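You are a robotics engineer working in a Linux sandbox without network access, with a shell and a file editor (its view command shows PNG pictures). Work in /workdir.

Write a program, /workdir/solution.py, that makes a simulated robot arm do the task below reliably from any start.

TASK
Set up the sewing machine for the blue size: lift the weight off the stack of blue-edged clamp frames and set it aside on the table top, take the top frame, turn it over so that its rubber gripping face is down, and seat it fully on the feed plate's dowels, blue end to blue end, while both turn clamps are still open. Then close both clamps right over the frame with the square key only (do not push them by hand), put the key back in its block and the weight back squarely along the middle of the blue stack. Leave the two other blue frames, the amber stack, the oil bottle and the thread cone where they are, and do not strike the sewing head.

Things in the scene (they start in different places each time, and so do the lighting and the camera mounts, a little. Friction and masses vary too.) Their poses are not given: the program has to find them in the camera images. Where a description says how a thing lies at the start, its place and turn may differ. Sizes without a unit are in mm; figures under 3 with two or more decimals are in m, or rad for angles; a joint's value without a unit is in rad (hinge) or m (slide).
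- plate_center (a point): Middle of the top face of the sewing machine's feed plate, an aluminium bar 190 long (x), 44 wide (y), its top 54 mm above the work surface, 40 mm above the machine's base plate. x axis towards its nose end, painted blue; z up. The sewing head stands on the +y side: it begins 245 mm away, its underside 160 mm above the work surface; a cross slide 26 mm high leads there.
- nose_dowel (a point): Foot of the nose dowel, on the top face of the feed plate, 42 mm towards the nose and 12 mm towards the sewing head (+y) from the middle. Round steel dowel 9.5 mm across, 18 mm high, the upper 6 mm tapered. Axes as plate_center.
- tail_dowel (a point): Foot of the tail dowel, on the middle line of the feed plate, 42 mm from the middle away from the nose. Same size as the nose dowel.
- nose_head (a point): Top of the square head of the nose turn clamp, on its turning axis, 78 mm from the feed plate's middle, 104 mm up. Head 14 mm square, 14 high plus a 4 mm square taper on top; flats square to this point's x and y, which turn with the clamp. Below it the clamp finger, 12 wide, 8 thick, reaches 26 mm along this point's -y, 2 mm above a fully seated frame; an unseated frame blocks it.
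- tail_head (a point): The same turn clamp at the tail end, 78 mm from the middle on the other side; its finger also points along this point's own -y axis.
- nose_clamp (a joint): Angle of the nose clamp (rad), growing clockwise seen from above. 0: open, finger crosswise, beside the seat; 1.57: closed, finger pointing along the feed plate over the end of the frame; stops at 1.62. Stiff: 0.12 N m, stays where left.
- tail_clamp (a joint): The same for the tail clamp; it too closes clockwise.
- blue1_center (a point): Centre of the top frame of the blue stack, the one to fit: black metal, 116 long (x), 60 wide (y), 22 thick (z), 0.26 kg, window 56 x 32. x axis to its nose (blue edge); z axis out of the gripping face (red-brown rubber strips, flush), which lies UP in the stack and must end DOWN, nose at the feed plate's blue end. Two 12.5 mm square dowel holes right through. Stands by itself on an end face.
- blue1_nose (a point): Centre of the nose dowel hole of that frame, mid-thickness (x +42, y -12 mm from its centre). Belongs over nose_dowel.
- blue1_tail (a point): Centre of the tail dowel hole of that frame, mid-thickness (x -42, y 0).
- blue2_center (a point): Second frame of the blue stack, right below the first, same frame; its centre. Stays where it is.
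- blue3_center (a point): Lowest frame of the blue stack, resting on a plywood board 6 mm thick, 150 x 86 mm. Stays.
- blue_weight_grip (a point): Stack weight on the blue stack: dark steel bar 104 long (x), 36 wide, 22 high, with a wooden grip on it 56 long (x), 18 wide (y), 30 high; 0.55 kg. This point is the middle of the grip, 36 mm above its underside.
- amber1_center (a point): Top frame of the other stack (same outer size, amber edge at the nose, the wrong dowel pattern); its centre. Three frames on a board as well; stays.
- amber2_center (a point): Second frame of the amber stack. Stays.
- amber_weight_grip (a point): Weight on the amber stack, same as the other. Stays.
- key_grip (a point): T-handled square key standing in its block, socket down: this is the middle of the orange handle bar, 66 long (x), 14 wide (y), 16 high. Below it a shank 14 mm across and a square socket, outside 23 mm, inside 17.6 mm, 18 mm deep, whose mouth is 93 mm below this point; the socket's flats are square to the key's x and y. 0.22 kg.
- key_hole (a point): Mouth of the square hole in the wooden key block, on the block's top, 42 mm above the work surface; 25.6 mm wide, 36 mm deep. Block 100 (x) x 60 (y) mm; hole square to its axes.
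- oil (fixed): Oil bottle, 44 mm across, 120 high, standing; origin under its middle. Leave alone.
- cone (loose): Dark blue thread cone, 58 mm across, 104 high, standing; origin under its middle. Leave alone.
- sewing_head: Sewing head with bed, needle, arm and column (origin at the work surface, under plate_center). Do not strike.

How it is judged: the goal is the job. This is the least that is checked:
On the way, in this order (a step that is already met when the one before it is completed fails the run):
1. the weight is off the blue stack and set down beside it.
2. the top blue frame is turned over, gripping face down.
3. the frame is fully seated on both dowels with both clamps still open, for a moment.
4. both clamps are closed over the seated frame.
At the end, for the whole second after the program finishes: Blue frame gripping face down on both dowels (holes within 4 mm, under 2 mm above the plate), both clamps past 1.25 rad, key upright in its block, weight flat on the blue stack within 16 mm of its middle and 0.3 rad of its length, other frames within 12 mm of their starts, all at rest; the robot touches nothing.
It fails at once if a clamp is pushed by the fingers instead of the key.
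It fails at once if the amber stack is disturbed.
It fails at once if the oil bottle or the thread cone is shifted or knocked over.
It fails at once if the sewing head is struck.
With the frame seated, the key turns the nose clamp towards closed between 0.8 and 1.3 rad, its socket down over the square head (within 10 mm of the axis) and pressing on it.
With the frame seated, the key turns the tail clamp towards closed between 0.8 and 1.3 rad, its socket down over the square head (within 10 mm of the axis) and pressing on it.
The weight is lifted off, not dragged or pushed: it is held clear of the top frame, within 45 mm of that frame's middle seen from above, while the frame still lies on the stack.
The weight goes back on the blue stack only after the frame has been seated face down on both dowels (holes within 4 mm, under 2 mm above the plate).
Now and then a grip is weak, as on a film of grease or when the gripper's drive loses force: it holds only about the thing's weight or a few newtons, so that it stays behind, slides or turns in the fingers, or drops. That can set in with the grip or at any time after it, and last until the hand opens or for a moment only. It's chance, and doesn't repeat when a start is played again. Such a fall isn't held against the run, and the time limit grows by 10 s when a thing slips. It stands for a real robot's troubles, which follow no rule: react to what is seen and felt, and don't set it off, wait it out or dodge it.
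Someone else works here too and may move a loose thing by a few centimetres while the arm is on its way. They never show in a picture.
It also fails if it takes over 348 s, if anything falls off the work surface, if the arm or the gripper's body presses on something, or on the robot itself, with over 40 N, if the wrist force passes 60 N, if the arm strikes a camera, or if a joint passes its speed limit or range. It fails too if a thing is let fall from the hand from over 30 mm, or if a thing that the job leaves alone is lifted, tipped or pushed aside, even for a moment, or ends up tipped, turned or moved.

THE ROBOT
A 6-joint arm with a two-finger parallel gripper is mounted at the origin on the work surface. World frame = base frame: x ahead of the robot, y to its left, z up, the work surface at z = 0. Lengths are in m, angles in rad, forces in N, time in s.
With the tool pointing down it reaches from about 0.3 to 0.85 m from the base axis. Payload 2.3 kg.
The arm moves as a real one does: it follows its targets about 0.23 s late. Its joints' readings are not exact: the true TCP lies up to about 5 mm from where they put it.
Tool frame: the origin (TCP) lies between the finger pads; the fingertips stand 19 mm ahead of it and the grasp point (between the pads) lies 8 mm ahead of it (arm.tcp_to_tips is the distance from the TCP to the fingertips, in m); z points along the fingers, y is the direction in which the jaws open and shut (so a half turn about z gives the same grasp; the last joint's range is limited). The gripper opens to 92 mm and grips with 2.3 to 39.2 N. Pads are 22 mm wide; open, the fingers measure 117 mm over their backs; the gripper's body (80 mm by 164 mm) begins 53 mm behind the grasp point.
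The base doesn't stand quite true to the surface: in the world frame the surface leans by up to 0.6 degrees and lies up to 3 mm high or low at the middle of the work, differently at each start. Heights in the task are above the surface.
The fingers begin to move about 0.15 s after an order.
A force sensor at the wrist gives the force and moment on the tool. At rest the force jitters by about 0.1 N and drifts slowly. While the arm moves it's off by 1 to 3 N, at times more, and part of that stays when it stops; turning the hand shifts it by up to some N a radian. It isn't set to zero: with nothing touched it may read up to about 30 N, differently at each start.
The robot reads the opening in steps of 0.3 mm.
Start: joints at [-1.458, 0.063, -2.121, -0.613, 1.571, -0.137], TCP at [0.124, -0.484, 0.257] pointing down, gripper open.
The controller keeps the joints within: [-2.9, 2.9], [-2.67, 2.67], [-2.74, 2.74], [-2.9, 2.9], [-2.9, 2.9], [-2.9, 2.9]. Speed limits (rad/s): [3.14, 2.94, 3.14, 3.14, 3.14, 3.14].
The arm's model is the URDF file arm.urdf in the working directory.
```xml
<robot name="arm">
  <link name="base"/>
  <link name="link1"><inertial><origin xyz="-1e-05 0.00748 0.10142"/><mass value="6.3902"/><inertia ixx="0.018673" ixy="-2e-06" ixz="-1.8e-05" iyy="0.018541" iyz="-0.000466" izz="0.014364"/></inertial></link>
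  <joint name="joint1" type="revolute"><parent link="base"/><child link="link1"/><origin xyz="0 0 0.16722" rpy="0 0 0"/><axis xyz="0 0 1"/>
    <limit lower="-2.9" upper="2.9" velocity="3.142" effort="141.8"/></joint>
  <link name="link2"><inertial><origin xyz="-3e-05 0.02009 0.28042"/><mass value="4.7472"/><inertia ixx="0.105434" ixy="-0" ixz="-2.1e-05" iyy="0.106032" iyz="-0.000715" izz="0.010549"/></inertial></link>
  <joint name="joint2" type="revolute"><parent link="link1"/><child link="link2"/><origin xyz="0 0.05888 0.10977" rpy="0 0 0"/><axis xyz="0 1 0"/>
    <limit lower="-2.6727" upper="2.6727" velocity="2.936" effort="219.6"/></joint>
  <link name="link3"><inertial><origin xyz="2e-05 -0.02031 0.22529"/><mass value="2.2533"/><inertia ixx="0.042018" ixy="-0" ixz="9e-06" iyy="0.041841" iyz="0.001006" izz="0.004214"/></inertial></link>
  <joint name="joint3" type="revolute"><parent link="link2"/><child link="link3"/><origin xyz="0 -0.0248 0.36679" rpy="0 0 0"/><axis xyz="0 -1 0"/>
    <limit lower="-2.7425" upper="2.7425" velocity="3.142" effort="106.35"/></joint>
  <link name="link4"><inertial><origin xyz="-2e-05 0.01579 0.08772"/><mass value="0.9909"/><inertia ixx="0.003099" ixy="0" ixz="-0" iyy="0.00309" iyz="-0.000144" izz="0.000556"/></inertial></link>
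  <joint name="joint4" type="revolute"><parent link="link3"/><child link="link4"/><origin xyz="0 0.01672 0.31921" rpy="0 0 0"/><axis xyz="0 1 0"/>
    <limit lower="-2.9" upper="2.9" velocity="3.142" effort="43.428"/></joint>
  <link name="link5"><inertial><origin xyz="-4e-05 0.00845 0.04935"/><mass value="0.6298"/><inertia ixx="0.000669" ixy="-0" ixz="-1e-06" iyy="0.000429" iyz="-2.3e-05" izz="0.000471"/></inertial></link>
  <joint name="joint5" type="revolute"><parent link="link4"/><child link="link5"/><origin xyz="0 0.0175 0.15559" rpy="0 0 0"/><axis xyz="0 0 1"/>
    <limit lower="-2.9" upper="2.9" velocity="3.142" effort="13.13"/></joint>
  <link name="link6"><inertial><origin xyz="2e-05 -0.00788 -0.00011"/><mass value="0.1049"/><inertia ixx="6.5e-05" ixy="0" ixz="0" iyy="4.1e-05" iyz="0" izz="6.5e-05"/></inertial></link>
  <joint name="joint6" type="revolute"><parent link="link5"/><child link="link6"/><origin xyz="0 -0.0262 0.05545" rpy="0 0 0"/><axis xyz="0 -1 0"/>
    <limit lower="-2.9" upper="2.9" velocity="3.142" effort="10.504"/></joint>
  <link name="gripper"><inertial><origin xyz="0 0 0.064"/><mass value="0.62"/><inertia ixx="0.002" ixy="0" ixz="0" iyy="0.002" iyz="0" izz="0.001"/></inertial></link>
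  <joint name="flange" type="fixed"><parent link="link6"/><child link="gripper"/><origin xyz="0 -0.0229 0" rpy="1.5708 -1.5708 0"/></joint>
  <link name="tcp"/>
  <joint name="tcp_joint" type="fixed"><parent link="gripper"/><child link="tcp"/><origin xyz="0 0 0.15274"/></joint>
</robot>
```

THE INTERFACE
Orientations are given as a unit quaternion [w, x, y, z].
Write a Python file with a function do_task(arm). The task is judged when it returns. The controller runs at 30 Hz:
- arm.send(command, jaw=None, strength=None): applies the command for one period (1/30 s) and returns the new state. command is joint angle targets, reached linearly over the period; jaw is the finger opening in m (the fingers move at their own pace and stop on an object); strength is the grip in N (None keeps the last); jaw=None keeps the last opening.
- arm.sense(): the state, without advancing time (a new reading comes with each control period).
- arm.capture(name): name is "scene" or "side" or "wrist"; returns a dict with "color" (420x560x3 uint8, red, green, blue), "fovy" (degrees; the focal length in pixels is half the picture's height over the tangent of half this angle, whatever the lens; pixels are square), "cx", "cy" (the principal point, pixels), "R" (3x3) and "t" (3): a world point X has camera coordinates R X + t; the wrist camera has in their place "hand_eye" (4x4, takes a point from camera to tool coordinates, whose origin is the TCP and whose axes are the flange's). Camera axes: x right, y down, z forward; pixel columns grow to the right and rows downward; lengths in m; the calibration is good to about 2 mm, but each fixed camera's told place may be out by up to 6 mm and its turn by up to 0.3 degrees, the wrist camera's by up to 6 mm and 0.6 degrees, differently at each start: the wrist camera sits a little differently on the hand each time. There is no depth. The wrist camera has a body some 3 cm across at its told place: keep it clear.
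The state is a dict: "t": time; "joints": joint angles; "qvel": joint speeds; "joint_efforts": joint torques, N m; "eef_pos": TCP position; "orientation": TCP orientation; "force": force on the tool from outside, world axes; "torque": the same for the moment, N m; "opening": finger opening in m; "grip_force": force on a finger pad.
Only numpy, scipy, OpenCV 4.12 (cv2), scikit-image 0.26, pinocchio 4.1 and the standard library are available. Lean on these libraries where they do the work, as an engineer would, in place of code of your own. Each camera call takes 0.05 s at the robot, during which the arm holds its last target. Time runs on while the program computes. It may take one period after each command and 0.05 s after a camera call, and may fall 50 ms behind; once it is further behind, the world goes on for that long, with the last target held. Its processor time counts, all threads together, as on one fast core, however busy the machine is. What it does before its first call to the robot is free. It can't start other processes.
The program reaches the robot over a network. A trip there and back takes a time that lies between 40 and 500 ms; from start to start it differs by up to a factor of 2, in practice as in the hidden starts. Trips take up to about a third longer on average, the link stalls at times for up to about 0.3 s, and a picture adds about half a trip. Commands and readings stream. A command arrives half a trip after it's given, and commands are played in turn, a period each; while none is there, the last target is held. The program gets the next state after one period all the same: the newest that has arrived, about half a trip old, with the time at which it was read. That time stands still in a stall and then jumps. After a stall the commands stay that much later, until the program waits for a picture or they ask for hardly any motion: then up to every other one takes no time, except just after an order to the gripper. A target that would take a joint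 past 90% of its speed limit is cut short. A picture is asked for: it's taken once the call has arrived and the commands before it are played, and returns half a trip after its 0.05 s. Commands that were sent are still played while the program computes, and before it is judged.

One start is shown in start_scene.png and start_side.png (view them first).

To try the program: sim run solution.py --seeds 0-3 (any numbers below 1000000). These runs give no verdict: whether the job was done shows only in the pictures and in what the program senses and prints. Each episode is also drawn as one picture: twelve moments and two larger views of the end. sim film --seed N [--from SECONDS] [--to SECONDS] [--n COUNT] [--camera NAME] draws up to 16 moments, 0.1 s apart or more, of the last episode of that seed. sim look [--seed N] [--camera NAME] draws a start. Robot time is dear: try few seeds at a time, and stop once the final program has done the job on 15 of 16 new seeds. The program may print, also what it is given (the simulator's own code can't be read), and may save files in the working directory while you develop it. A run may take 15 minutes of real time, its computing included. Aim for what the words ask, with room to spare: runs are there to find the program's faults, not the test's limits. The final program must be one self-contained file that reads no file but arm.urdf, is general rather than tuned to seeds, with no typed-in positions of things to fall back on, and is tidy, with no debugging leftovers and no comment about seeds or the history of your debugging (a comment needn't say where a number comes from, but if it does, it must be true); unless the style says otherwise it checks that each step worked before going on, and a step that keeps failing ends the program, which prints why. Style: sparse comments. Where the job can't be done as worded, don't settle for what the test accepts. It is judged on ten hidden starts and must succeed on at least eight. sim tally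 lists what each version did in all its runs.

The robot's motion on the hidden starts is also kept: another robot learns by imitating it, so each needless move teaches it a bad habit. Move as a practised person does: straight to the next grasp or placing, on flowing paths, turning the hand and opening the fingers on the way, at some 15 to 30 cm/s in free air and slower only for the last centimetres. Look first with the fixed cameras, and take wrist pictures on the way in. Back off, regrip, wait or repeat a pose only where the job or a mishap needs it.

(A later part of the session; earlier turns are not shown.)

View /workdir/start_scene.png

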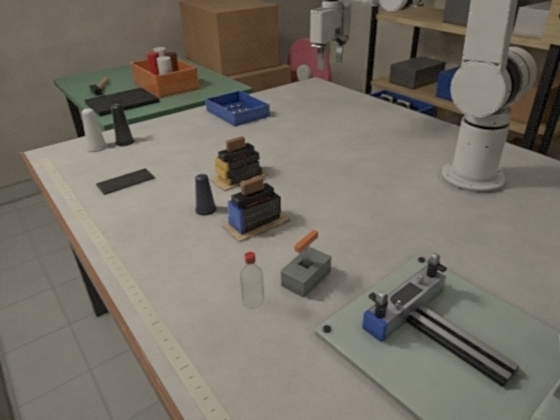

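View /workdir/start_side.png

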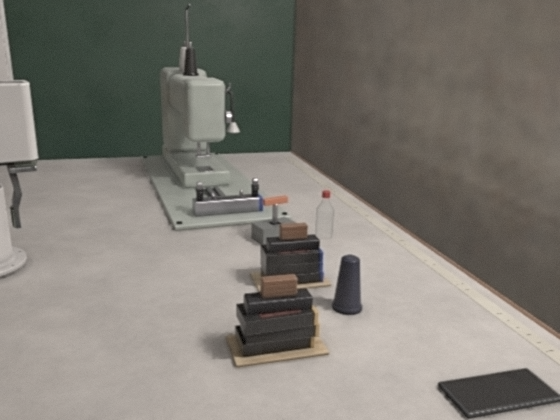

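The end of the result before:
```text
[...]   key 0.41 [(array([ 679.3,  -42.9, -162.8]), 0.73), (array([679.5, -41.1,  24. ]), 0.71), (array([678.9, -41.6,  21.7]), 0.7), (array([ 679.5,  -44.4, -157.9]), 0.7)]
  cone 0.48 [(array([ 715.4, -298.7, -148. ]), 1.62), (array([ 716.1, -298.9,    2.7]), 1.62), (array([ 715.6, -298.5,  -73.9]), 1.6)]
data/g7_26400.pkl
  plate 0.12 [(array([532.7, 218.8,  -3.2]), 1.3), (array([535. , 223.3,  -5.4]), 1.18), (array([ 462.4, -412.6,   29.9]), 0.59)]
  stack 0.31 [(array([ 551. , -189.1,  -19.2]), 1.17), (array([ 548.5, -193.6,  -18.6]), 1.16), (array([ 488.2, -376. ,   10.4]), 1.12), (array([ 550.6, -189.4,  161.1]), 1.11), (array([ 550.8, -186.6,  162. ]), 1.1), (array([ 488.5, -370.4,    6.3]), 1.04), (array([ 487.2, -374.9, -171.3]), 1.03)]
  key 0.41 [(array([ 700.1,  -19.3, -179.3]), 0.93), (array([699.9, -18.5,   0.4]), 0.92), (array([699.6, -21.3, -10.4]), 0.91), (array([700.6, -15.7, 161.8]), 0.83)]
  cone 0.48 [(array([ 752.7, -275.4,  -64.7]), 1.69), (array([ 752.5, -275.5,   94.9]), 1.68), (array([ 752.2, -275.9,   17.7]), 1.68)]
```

```bash
cd /workdir; cat > dev/t2.py <<'E'
from lib import *
d=pickle.load(open('data/t_5338.pkl','rb'));V=[View(n,d[n],d['state']['joints'],.092) for n in('scene','side')];w=World()
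th={}
for n,sh,c,m,z,k in(('plate',PLATE,'blue',(.093,0,-.015),.054,2),('key',KEY,'warm',(0,0,0),.099,4)):
    T=w.find(V[:1],sh,c,np.array(m),[rigid((0,0,z))],keep=k)[0][0];th[n]=Thing(n,sh);w.put(th[n],T,planar(.015,.1,1e-4,1e-3))
    if n=='plate':
        for s in(1,-1):
            th[s]=Thing('c',CLAMP);w.put(th[s],level((s*.078,0,0),0 if s>0 else np.pi),planar(1e-4,.15,1e-4,1e-3),th[n])
    else:
        th['block']=Thing('b',BLOCK);w.put(th['block'],shifted(T,(0,0,-.057)),planar(.015,.1,1e-4,1e-3))
th['w']=Thing('w',WEIGHT);w.put(th['w'],level((.459,-.388,.108),0),planar(.015,.2,1e-4,1e-3))
th['f']=Thing('f',FRAME);w.put(th['f'],level((.459,-.388,.061),0),planar(.015,.2,1e-4,1e-3))
for v in V:
    for n in ('plate','block','key'):print(v.name,n,w.measure(v,th[n],reaches=(6,4,2,2)),show(w.pose(th[n])))
ims=[draw(w,v,crop=(0,0,560,360)) for v in V]
for i,s in enumerate(d['shots'][:14]):
    v=View('wrist',s,s['state']['joints'],s['state']['opening'])
    for n in (['w','f'] if i<4 else ['block','key'] if i<8 else ['plate',1,-1]):
        t=time.process_time();T0=w.pose(th[n]);g=None
        if i in(0,4,8):g,sc=w.search([v],th[n].shape,T0,planar(.02,.25) if n not in(1,-1) else planar(1e-3,.4),[th[n]])
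        M,J=w.linearised(v,th[n]);su=w.measure(v,th[n],g);M2=inv(w.camera(v))@w.pose(th[n])
        print(i,n,round(su,2),show(w.pose(th[n])),'inn',show(inv(M)@M2),round(time.process_time()-t,3))
    if i in(0,1,2,3,5,6,8,10,11,13):ims.append(draw(w,v,crop=(0,0,560,360)))
print(w.x[:30].reshape(5,6)*1000);print(np.sqrt(np.diag(w.P))[:30].reshape(5,6)*1000)
sheet(ims[:6],2);sheet(ims[6:],2,'z2')
E
python dev/t2.py
```

View /workdir/pics/z.png

View /workdir/pics/z2.png

```text
scene plate 0.4735632183908046 [-293.3 -529.7   54.     0.    -0.    78.1]
scene block 0.9670781893004116 [681.5  46.5  42.    0.   -0.  -13.6]
scene key 0.9292035398230089 [682.3  46.8  99.   -0.    0.  -14.6]
side plate 0.0 [-298.8 -534.3   54.    -0.    -0.    78.2]
side block 0.9534883720930233 [681.8  46.9  42.   -0.   -0.  -13.8]
side key 0.8055555555555556 [683.4  48.5  99.   -0.   -0.  -14.5]
0 w 0.85 [ 454.1 -385.8  108.     0.     0.    -3.5] inn [-5.2  2.6  5.2  0.   0.1 -3.5] 0.097
0 f 1.0 [ 450.1 -386.5   61.     0.     0.     2.6] inn [-9.   1.7 -2.   0.  -0.1  2.6] 0.072
1 w 0.92 [ 453.4 -384.8  108.     0.    -0.    -3.2] inn [-0.3  0.6  0.4 -0.3 -0.2  0.2] 0.013
1 f 1.0 [ 448.4 -385.5   61.     0.     0.     2.6] inn [-0.3 -0.2 -0.6  0.  -0.  -0.1] 0.014
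2 w 0.79 [ 454.8 -385.   108.    -0.    -0.    -3.3] inn [ 0.3  0.1  0.8 -0.  -0.  -0. ] 0.014
2 f 0.97 [ 452.5 -386.6   61.     0.     0.     2.5] inn [-0.3 -0.7  0.4 -0.1  0.   0. ] 0.014
3 w 0.66 [ 457.  -384.8  108.    -0.    -0.    -3.3] inn [ 0.7  0.6  0.  -0.1  0.   0. ] 0.014
3 f 0.64 [ 452.4 -385.6   61.     0.    -0.     2.5] inn [ 0.4  0.4  0.   0.  -0.1 -0. ] 0.015
4 block 0.95 [680.4  48.9  42.    0.    0.  -14.3] inn [-3.   1.3 -0.8 -0.1  0.1 -0.6] 0.036
4 key 0.85 [681.2  49.2  99.   -0.    0.  -15.5] inn [-0.5 -0.5 -0.1  0.  -0.  -1.1] 0.057
5 block 0.92 [680.8  48.3  42.   -0.    0.  -14.4] inn [ 0.3 -0.4 -0.7 -0.1  0.2  0. ] 0.014
5 key 0.92 [680.9  48.5  99.   -0.   -0.  -15.8] inn [ 0.  -0.4 -0.2 -0.  -0.1  0. ] 0.013
6 block 0.92 [679.5  48.6  42.   -0.    0.  -14.6] inn [-0.8 -0.3  0.5  0.1 -0.   0.1] 0.015
6 key 0.84 [680.   48.8  99.   -0.   -0.  -16.1] inn [-0.1 -0.2  0.1  0.  -0.   0. ] 0.013
7 block 0.41 [679.4  48.8  42.   -0.    0.  -14.7] inn [-0.  0.  0.  0.  0. -0.] 0.014
7 key 0.59 [680.5  48.4  99.   -0.   -0.  -16. ] inn [ 0.  -0.5  0.1  0.1  0.   0. ] 0.013
8 plate 0.0 [-298.3 -528.3   54.     0.    -0.    78.2] inn [-0.  0.  0.  0.  0. -0.] 0.027
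8 1 0.0 [-282.3 -452.    54.     0.    -0.    78.2] inn [-0.  0.  0.  0.  0. -0.] 0.015
8 -1 0.0 [-314.3 -604.7   54.    -0.     0.  -101.8] inn [ 0.  0.  0. -0.  0. -0.] 0.015
9 plate 0.0 [-298.3 -528.3   54.     0.    -0.    78.2] inn [ 0.  0.  0. -0.  0.  0.] 0.005
9 1 0.0 [-282.3 -452.    54.     0.    -0.    78.2] inn [-0.  0. -0. -0.  0.  0.] 0.006
9 -1 0.0 [-314.3 -604.7   54.    -0.     0.  -101.8] inn [ 0. -0.  0.  0.  0. -0.] 0.006
10 plate 0.0 [-298.3 -528.3   54.     0.    -0.    78.2] inn [ 0.  0.  0. -0.  0. -0.] 0.005
10 1 0.0 [-282.3 -452.    54.     0.    -0.    78.2] inn [ 0.  0. -0. -0.  0. -0.] 0.006
10 -1 0.0 [-314.3 -604.7   54.    -0.     0.  -101.8] inn [ 0.  0. -0.  0.  0. -0.] 0.006
11 plate 0.0 [-298.3 -528.3   54.     0.    -0.    78.2] inn [ 0.  0.  0. -0.  0. -0.] 0.005
11 1 0.0 [-282.3 -452.    54.     0.    -0.    78.2] inn [ 0.  0.  0. -0.  0. -0.] 0.006
11 -1 0.0 [-314.3 -604.7   54.    -0.     0.  -101.8] inn [ 0.  0.  0.  0.  0. -0.] 0.006
12 plate 0.0 [-298.3 -528.3   54.     0.    -0.    78.2] inn [ 0.  0. -0.  0.  0.  0.] 0.005
12 1 0.0 [-282.3 -452.    54.     0.    -0.    78.2] inn [0. 0. 0. 0. 0. 0.] 0.006
12 -1 0.0 [-314.3 -604.7   54.    -0.     0.  -101.8] inn [-0. -0.  0. -0.  0.  0.] 0.006
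13 plate 0.0 [-298.3 -528.3   54.     0.    -0.    78.2] inn [0. 0. 0. 0. 0. 0.] 0.005
13 1 0.0 [-282.3 -452.    54.     0.    -0.    78.2] inn [0. 0. 0. 0. 0. 0.] 0.006
13 -1 0.0 [-314.3 -604.7   54.    -0.     0.  -101.8] inn [ 0.  0.  0. -0.  0.  0.] 0.007
[[ 0.     0.     1.194  3.558 -3.067  0.   ]
 [ 0.281 -0.333  1.645 -2.13  -0.772  1.331]
 [ 0.846 -4.004  0.124 -6.252 -8.303  3.702]
 [ 1.335 -2.548 -4.671  1.601  1.075  1.344]
 [-1.735 -1.701 -1.8    1.766 -1.479  0.129]]
[[0.    0.    1.286 1.371 2.651 0.   ]
 [2.533 2.216 1.855 1.962 1.929 2.795]
 [0.717 0.676 0.745 2.297 2.799 3.829]
 [2.284 2.198 2.84  2.106 2.427 2.785]
 [2.653 2.682 3.297 2.126 2.084 2.887]]
Traceback (most recent call last):
  File "/workdir/dev/t2.py", line 25, in <module>
    sheet(ims[:6],2);sheet(ims[6:],2,'z2')
    ~~~~~^^^^^^^^^^^
  File "/workdir/dev/lib.py", line 19, in sheet
    cv2.imwrite(f'/workdir/pics/{name}.png',np.vstack([np.hstack(ims[i:i+n]) for i in range(0,len(ims),n)])[...,::-1])
    ~~~~~~~~~~~^^^^^^^^^^^^^^^^^^^^^^^^^^^^^^^^^^^^^^^^^^^^^^^^^^^^^^^^^^^^^^^^^^^^^^^^^^^^^^^^^^^^^^^^^^^^^^^^^^^^^^^
cv2.error: OpenCV(4.12.0) /io/opencv/modules/imgcodecs/src/loadsave.cpp:1146: error: (-215:Assertion failed) !_img.empty() in function 'imwrite'
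```

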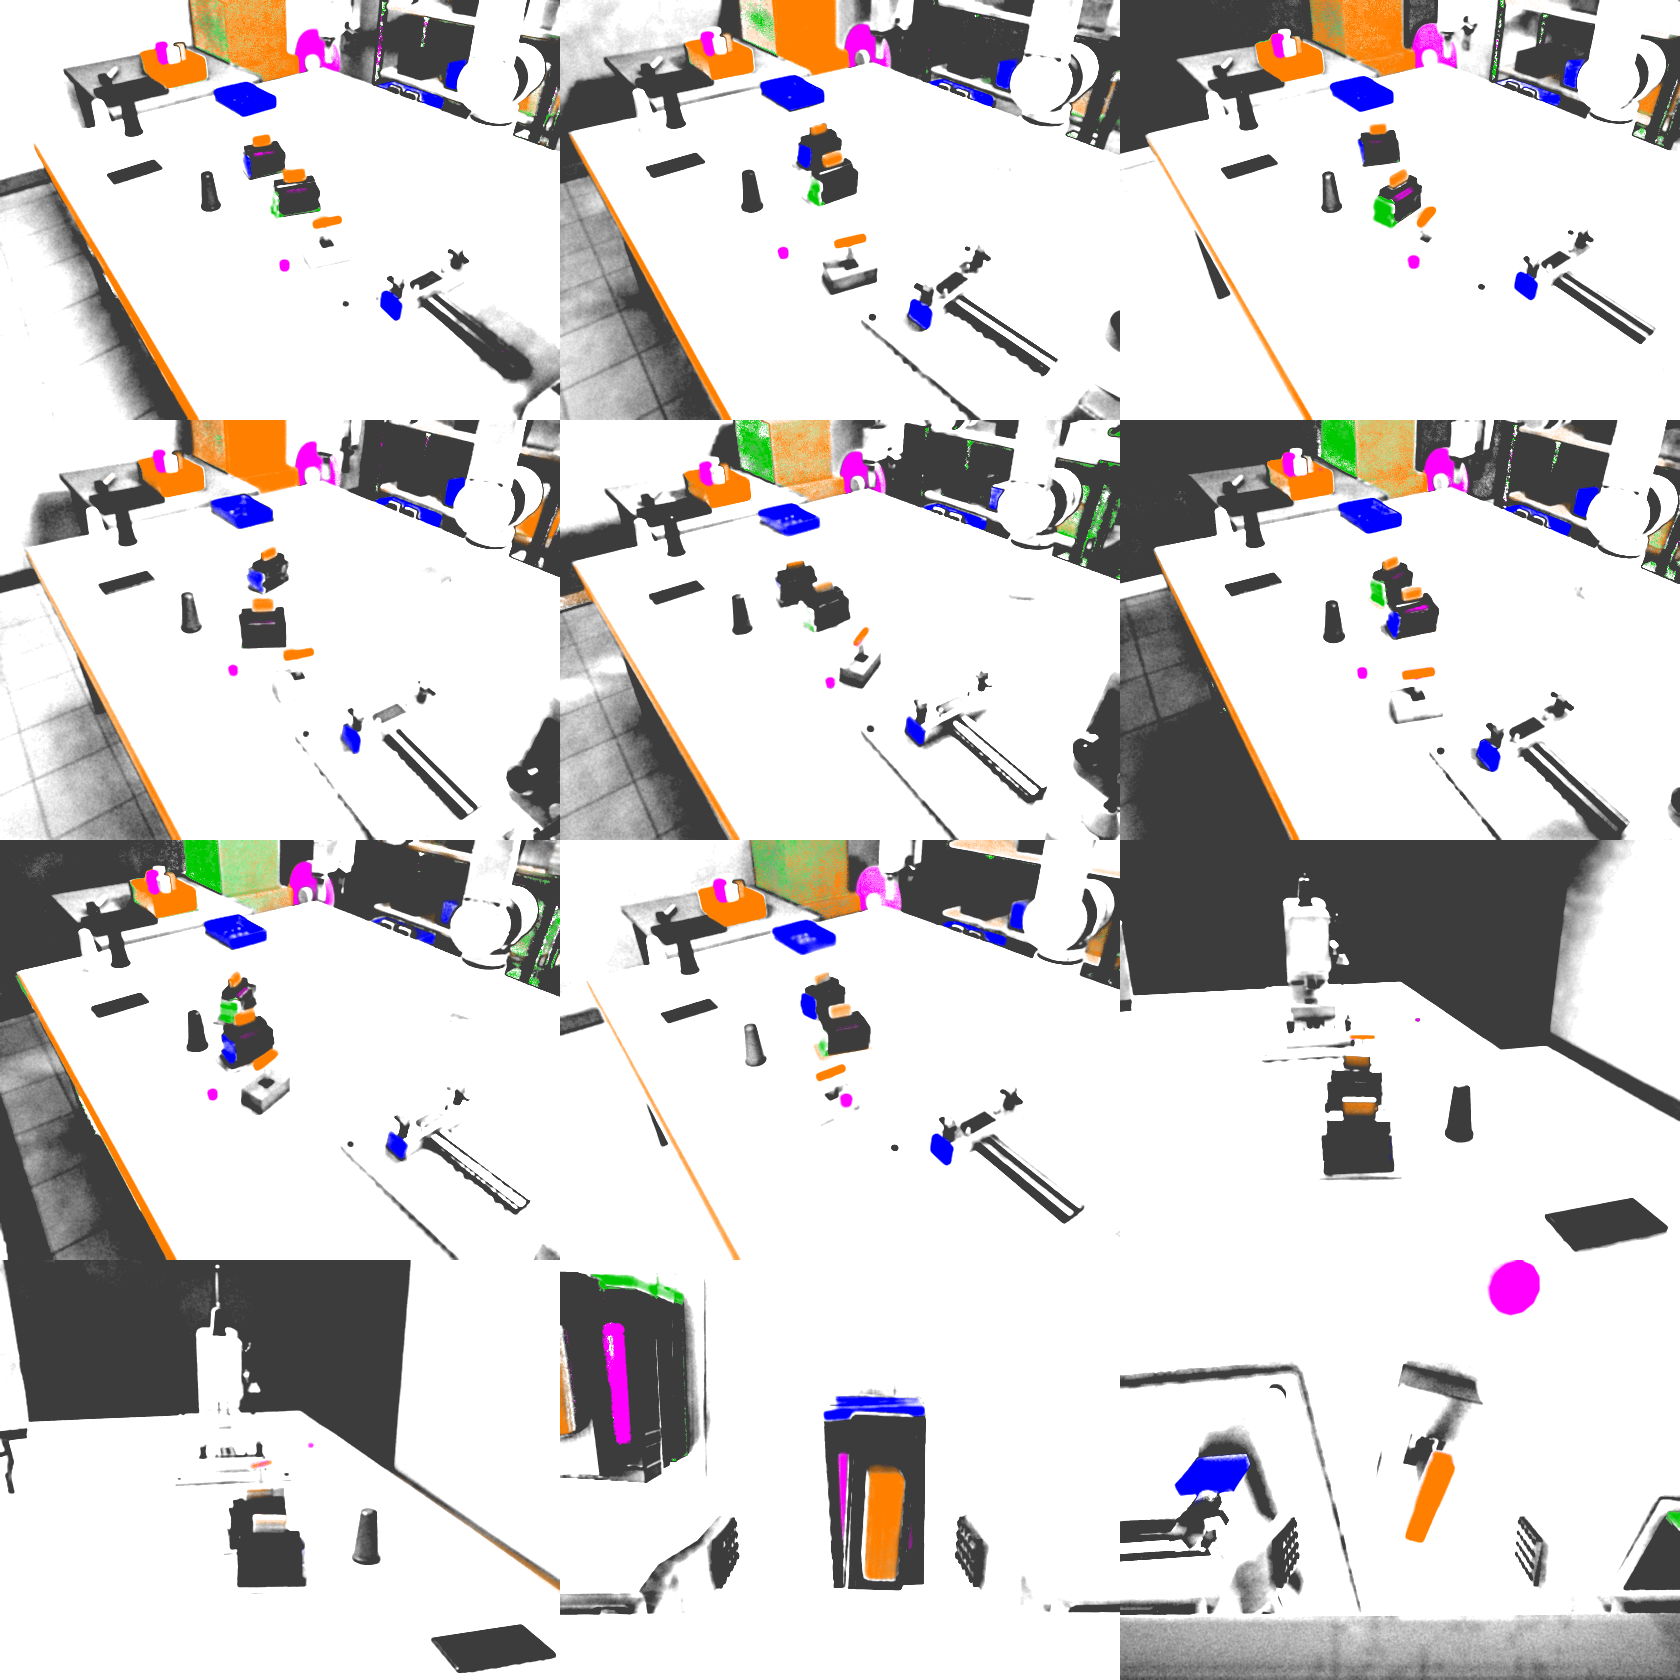

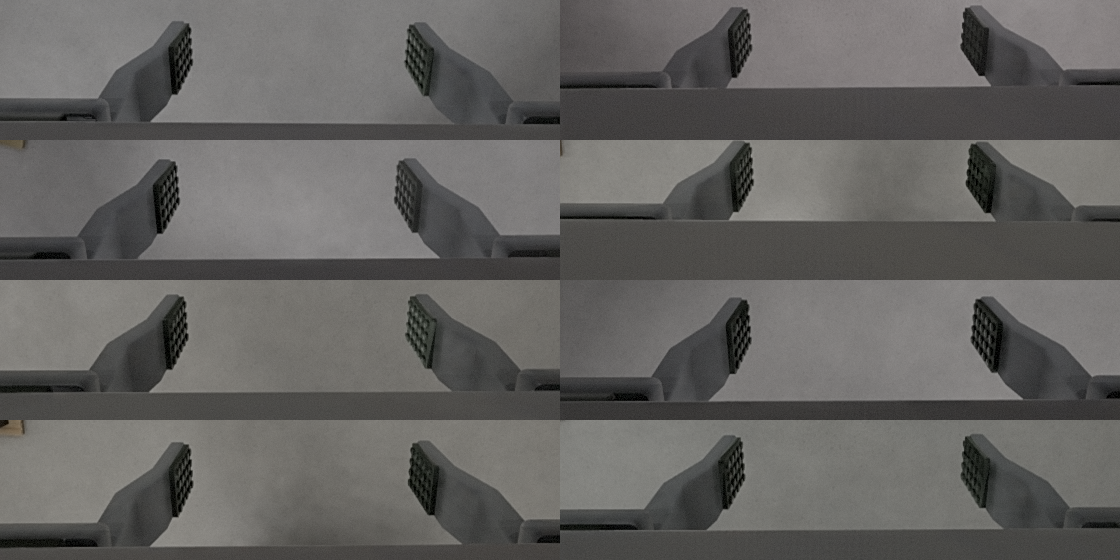

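```bash
cd /workdir; sed -i 's/(radius > 0.15) & (radius < 0.88)/(points[:, 0] > 0.12) \& (radius < 0.88)/' src/d_world.py; sed -i 's/crop=(0,0,560,360)/crop=(60,500,0,360)/' dev/t2.py; python dev/t2.py | tail -32
```

View /workdir/pics/z.png

View /workdir/pics/z2.png

```text
6 block 0.92 [680.3  49.3  42.   -0.    0.  -14.7] inn [-0.7 -0.2  0.5  0.1 -0.1  0.1] 0.014
6 key 0.84 [680.7  49.6  99.   -0.   -0.  -16. ] inn [-0.1 -0.2  0.   0.  -0.   0. ] 0.012
7 block 0.24 [680.1  49.5  42.   -0.    0.  -14.8] inn [ 0.  0.  0.  0.  0. -0.] 0.013
7 key 0.64 [681.5  49.5  99.   -0.   -0.  -15.9] inn [ 0.6 -0.3  0.3  0.1 -0.1  0.1] 0.012
8 plate 0.0 [ 415.3 -422.4   54.     0.     0.    14.4] inn [-0. -0.  0.  0.  0.  0.] 0.044
8 1 0.0 [ 490.8 -403.    54.     0.     0.    14.4] inn [-0. -0.  0.  0.  0.  0.] 0.019
8 -1 0.0 [ 339.7 -441.8   54.     0.     0.  -165.6] inn [ 0.  0. -0. -0.  0. -0.] 0.014
9 plate 0.0 [ 415.3 -422.4   54.     0.     0.    14.4] inn [0. 0. 0. 0. 0. 0.] 0.005
9 1 0.0 [ 490.8 -403.    54.     0.     0.    14.4] inn [0. 0. 0. 0. 0. 0.] 0.006
9 -1 0.0 [ 339.7 -441.8   54.     0.     0.  -165.6] inn [ 0.  0.  0. -0.  0. -0.] 0.006
10 plate 0.0 [ 415.3 -422.4   54.     0.     0.    14.4] inn [0. 0. 0. 0. 0. 0.] 0.005
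10 1 0.0 [ 490.8 -403.    54.     0.     0.    14.4] inn [0. 0. 0. 0. 0. 0.] 0.006
10 -1 0.0 [ 339.7 -441.8   54.     0.     0.  -165.6] inn [ 0. -0.  0. -0.  0. -0.] 0.006
11 plate 0.0 [ 415.3 -422.4   54.     0.     0.    14.4] inn [-0.  0.  0. -0.  0. -0.] 0.005
11 1 0.0 [ 490.8 -403.    54.     0.     0.    14.4] inn [ 0.  0.  0. -0.  0. -0.] 0.006
11 -1 0.0 [ 339.7 -441.8   54.     0.     0.  -165.6] inn [-0.  0.  0.  0.  0. -0.] 0.006
12 plate 0.0 [ 415.3 -422.4   54.     0.     0.    14.4] inn [ 0.  0. -0.  0.  0.  0.] 0.005
12 1 0.0 [ 490.8 -403.    54.     0.     0.    14.4] inn [ 0.  0. -0.  0.  0.  0.] 0.006
12 -1 0.0 [ 339.7 -441.8   54.     0.     0.  -165.6] inn [ 0.  0.  0. -0.  0. -0.] 0.006
13 plate 0.0 [ 415.3 -422.4   54.     0.     0.    14.4] inn [ 0.  0.  0. -0.  0.  0.] 0.005
13 1 0.0 [ 490.8 -403.    54.     0.     0.    14.4] inn [ 0.  0.  0. -0.  0.  0.] 0.006
13 -1 0.0 [ 339.7 -441.8   54.     0.     0.  -165.6] inn [ 0.  0. -0.  0.  0.  0.] 0.006
[[ 0.     0.     2.3    1.843  0.587  0.   ]
 [ 0.259 -0.229  0.985 -1.724  1.315  1.759]
 [ 0.154 -4.367 -0.564 -4.349 -6.77   4.681]
 [ 1.07  -2.299 -5.386  0.844  1.475  1.36 ]
 [-1.654 -1.678 -2.33   1.833 -1.482  0.417]]
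[[0.    0.    1.289 1.436 2.79  0.   ]
 [2.559 2.253 1.853 1.961 1.95  2.799]
 [0.734 0.699 0.744 2.343 2.827 3.854]
 [2.306 2.286 2.899 2.446 2.471 2.844]
 [2.652 2.684 3.276 2.13  2.08  2.884]]
```

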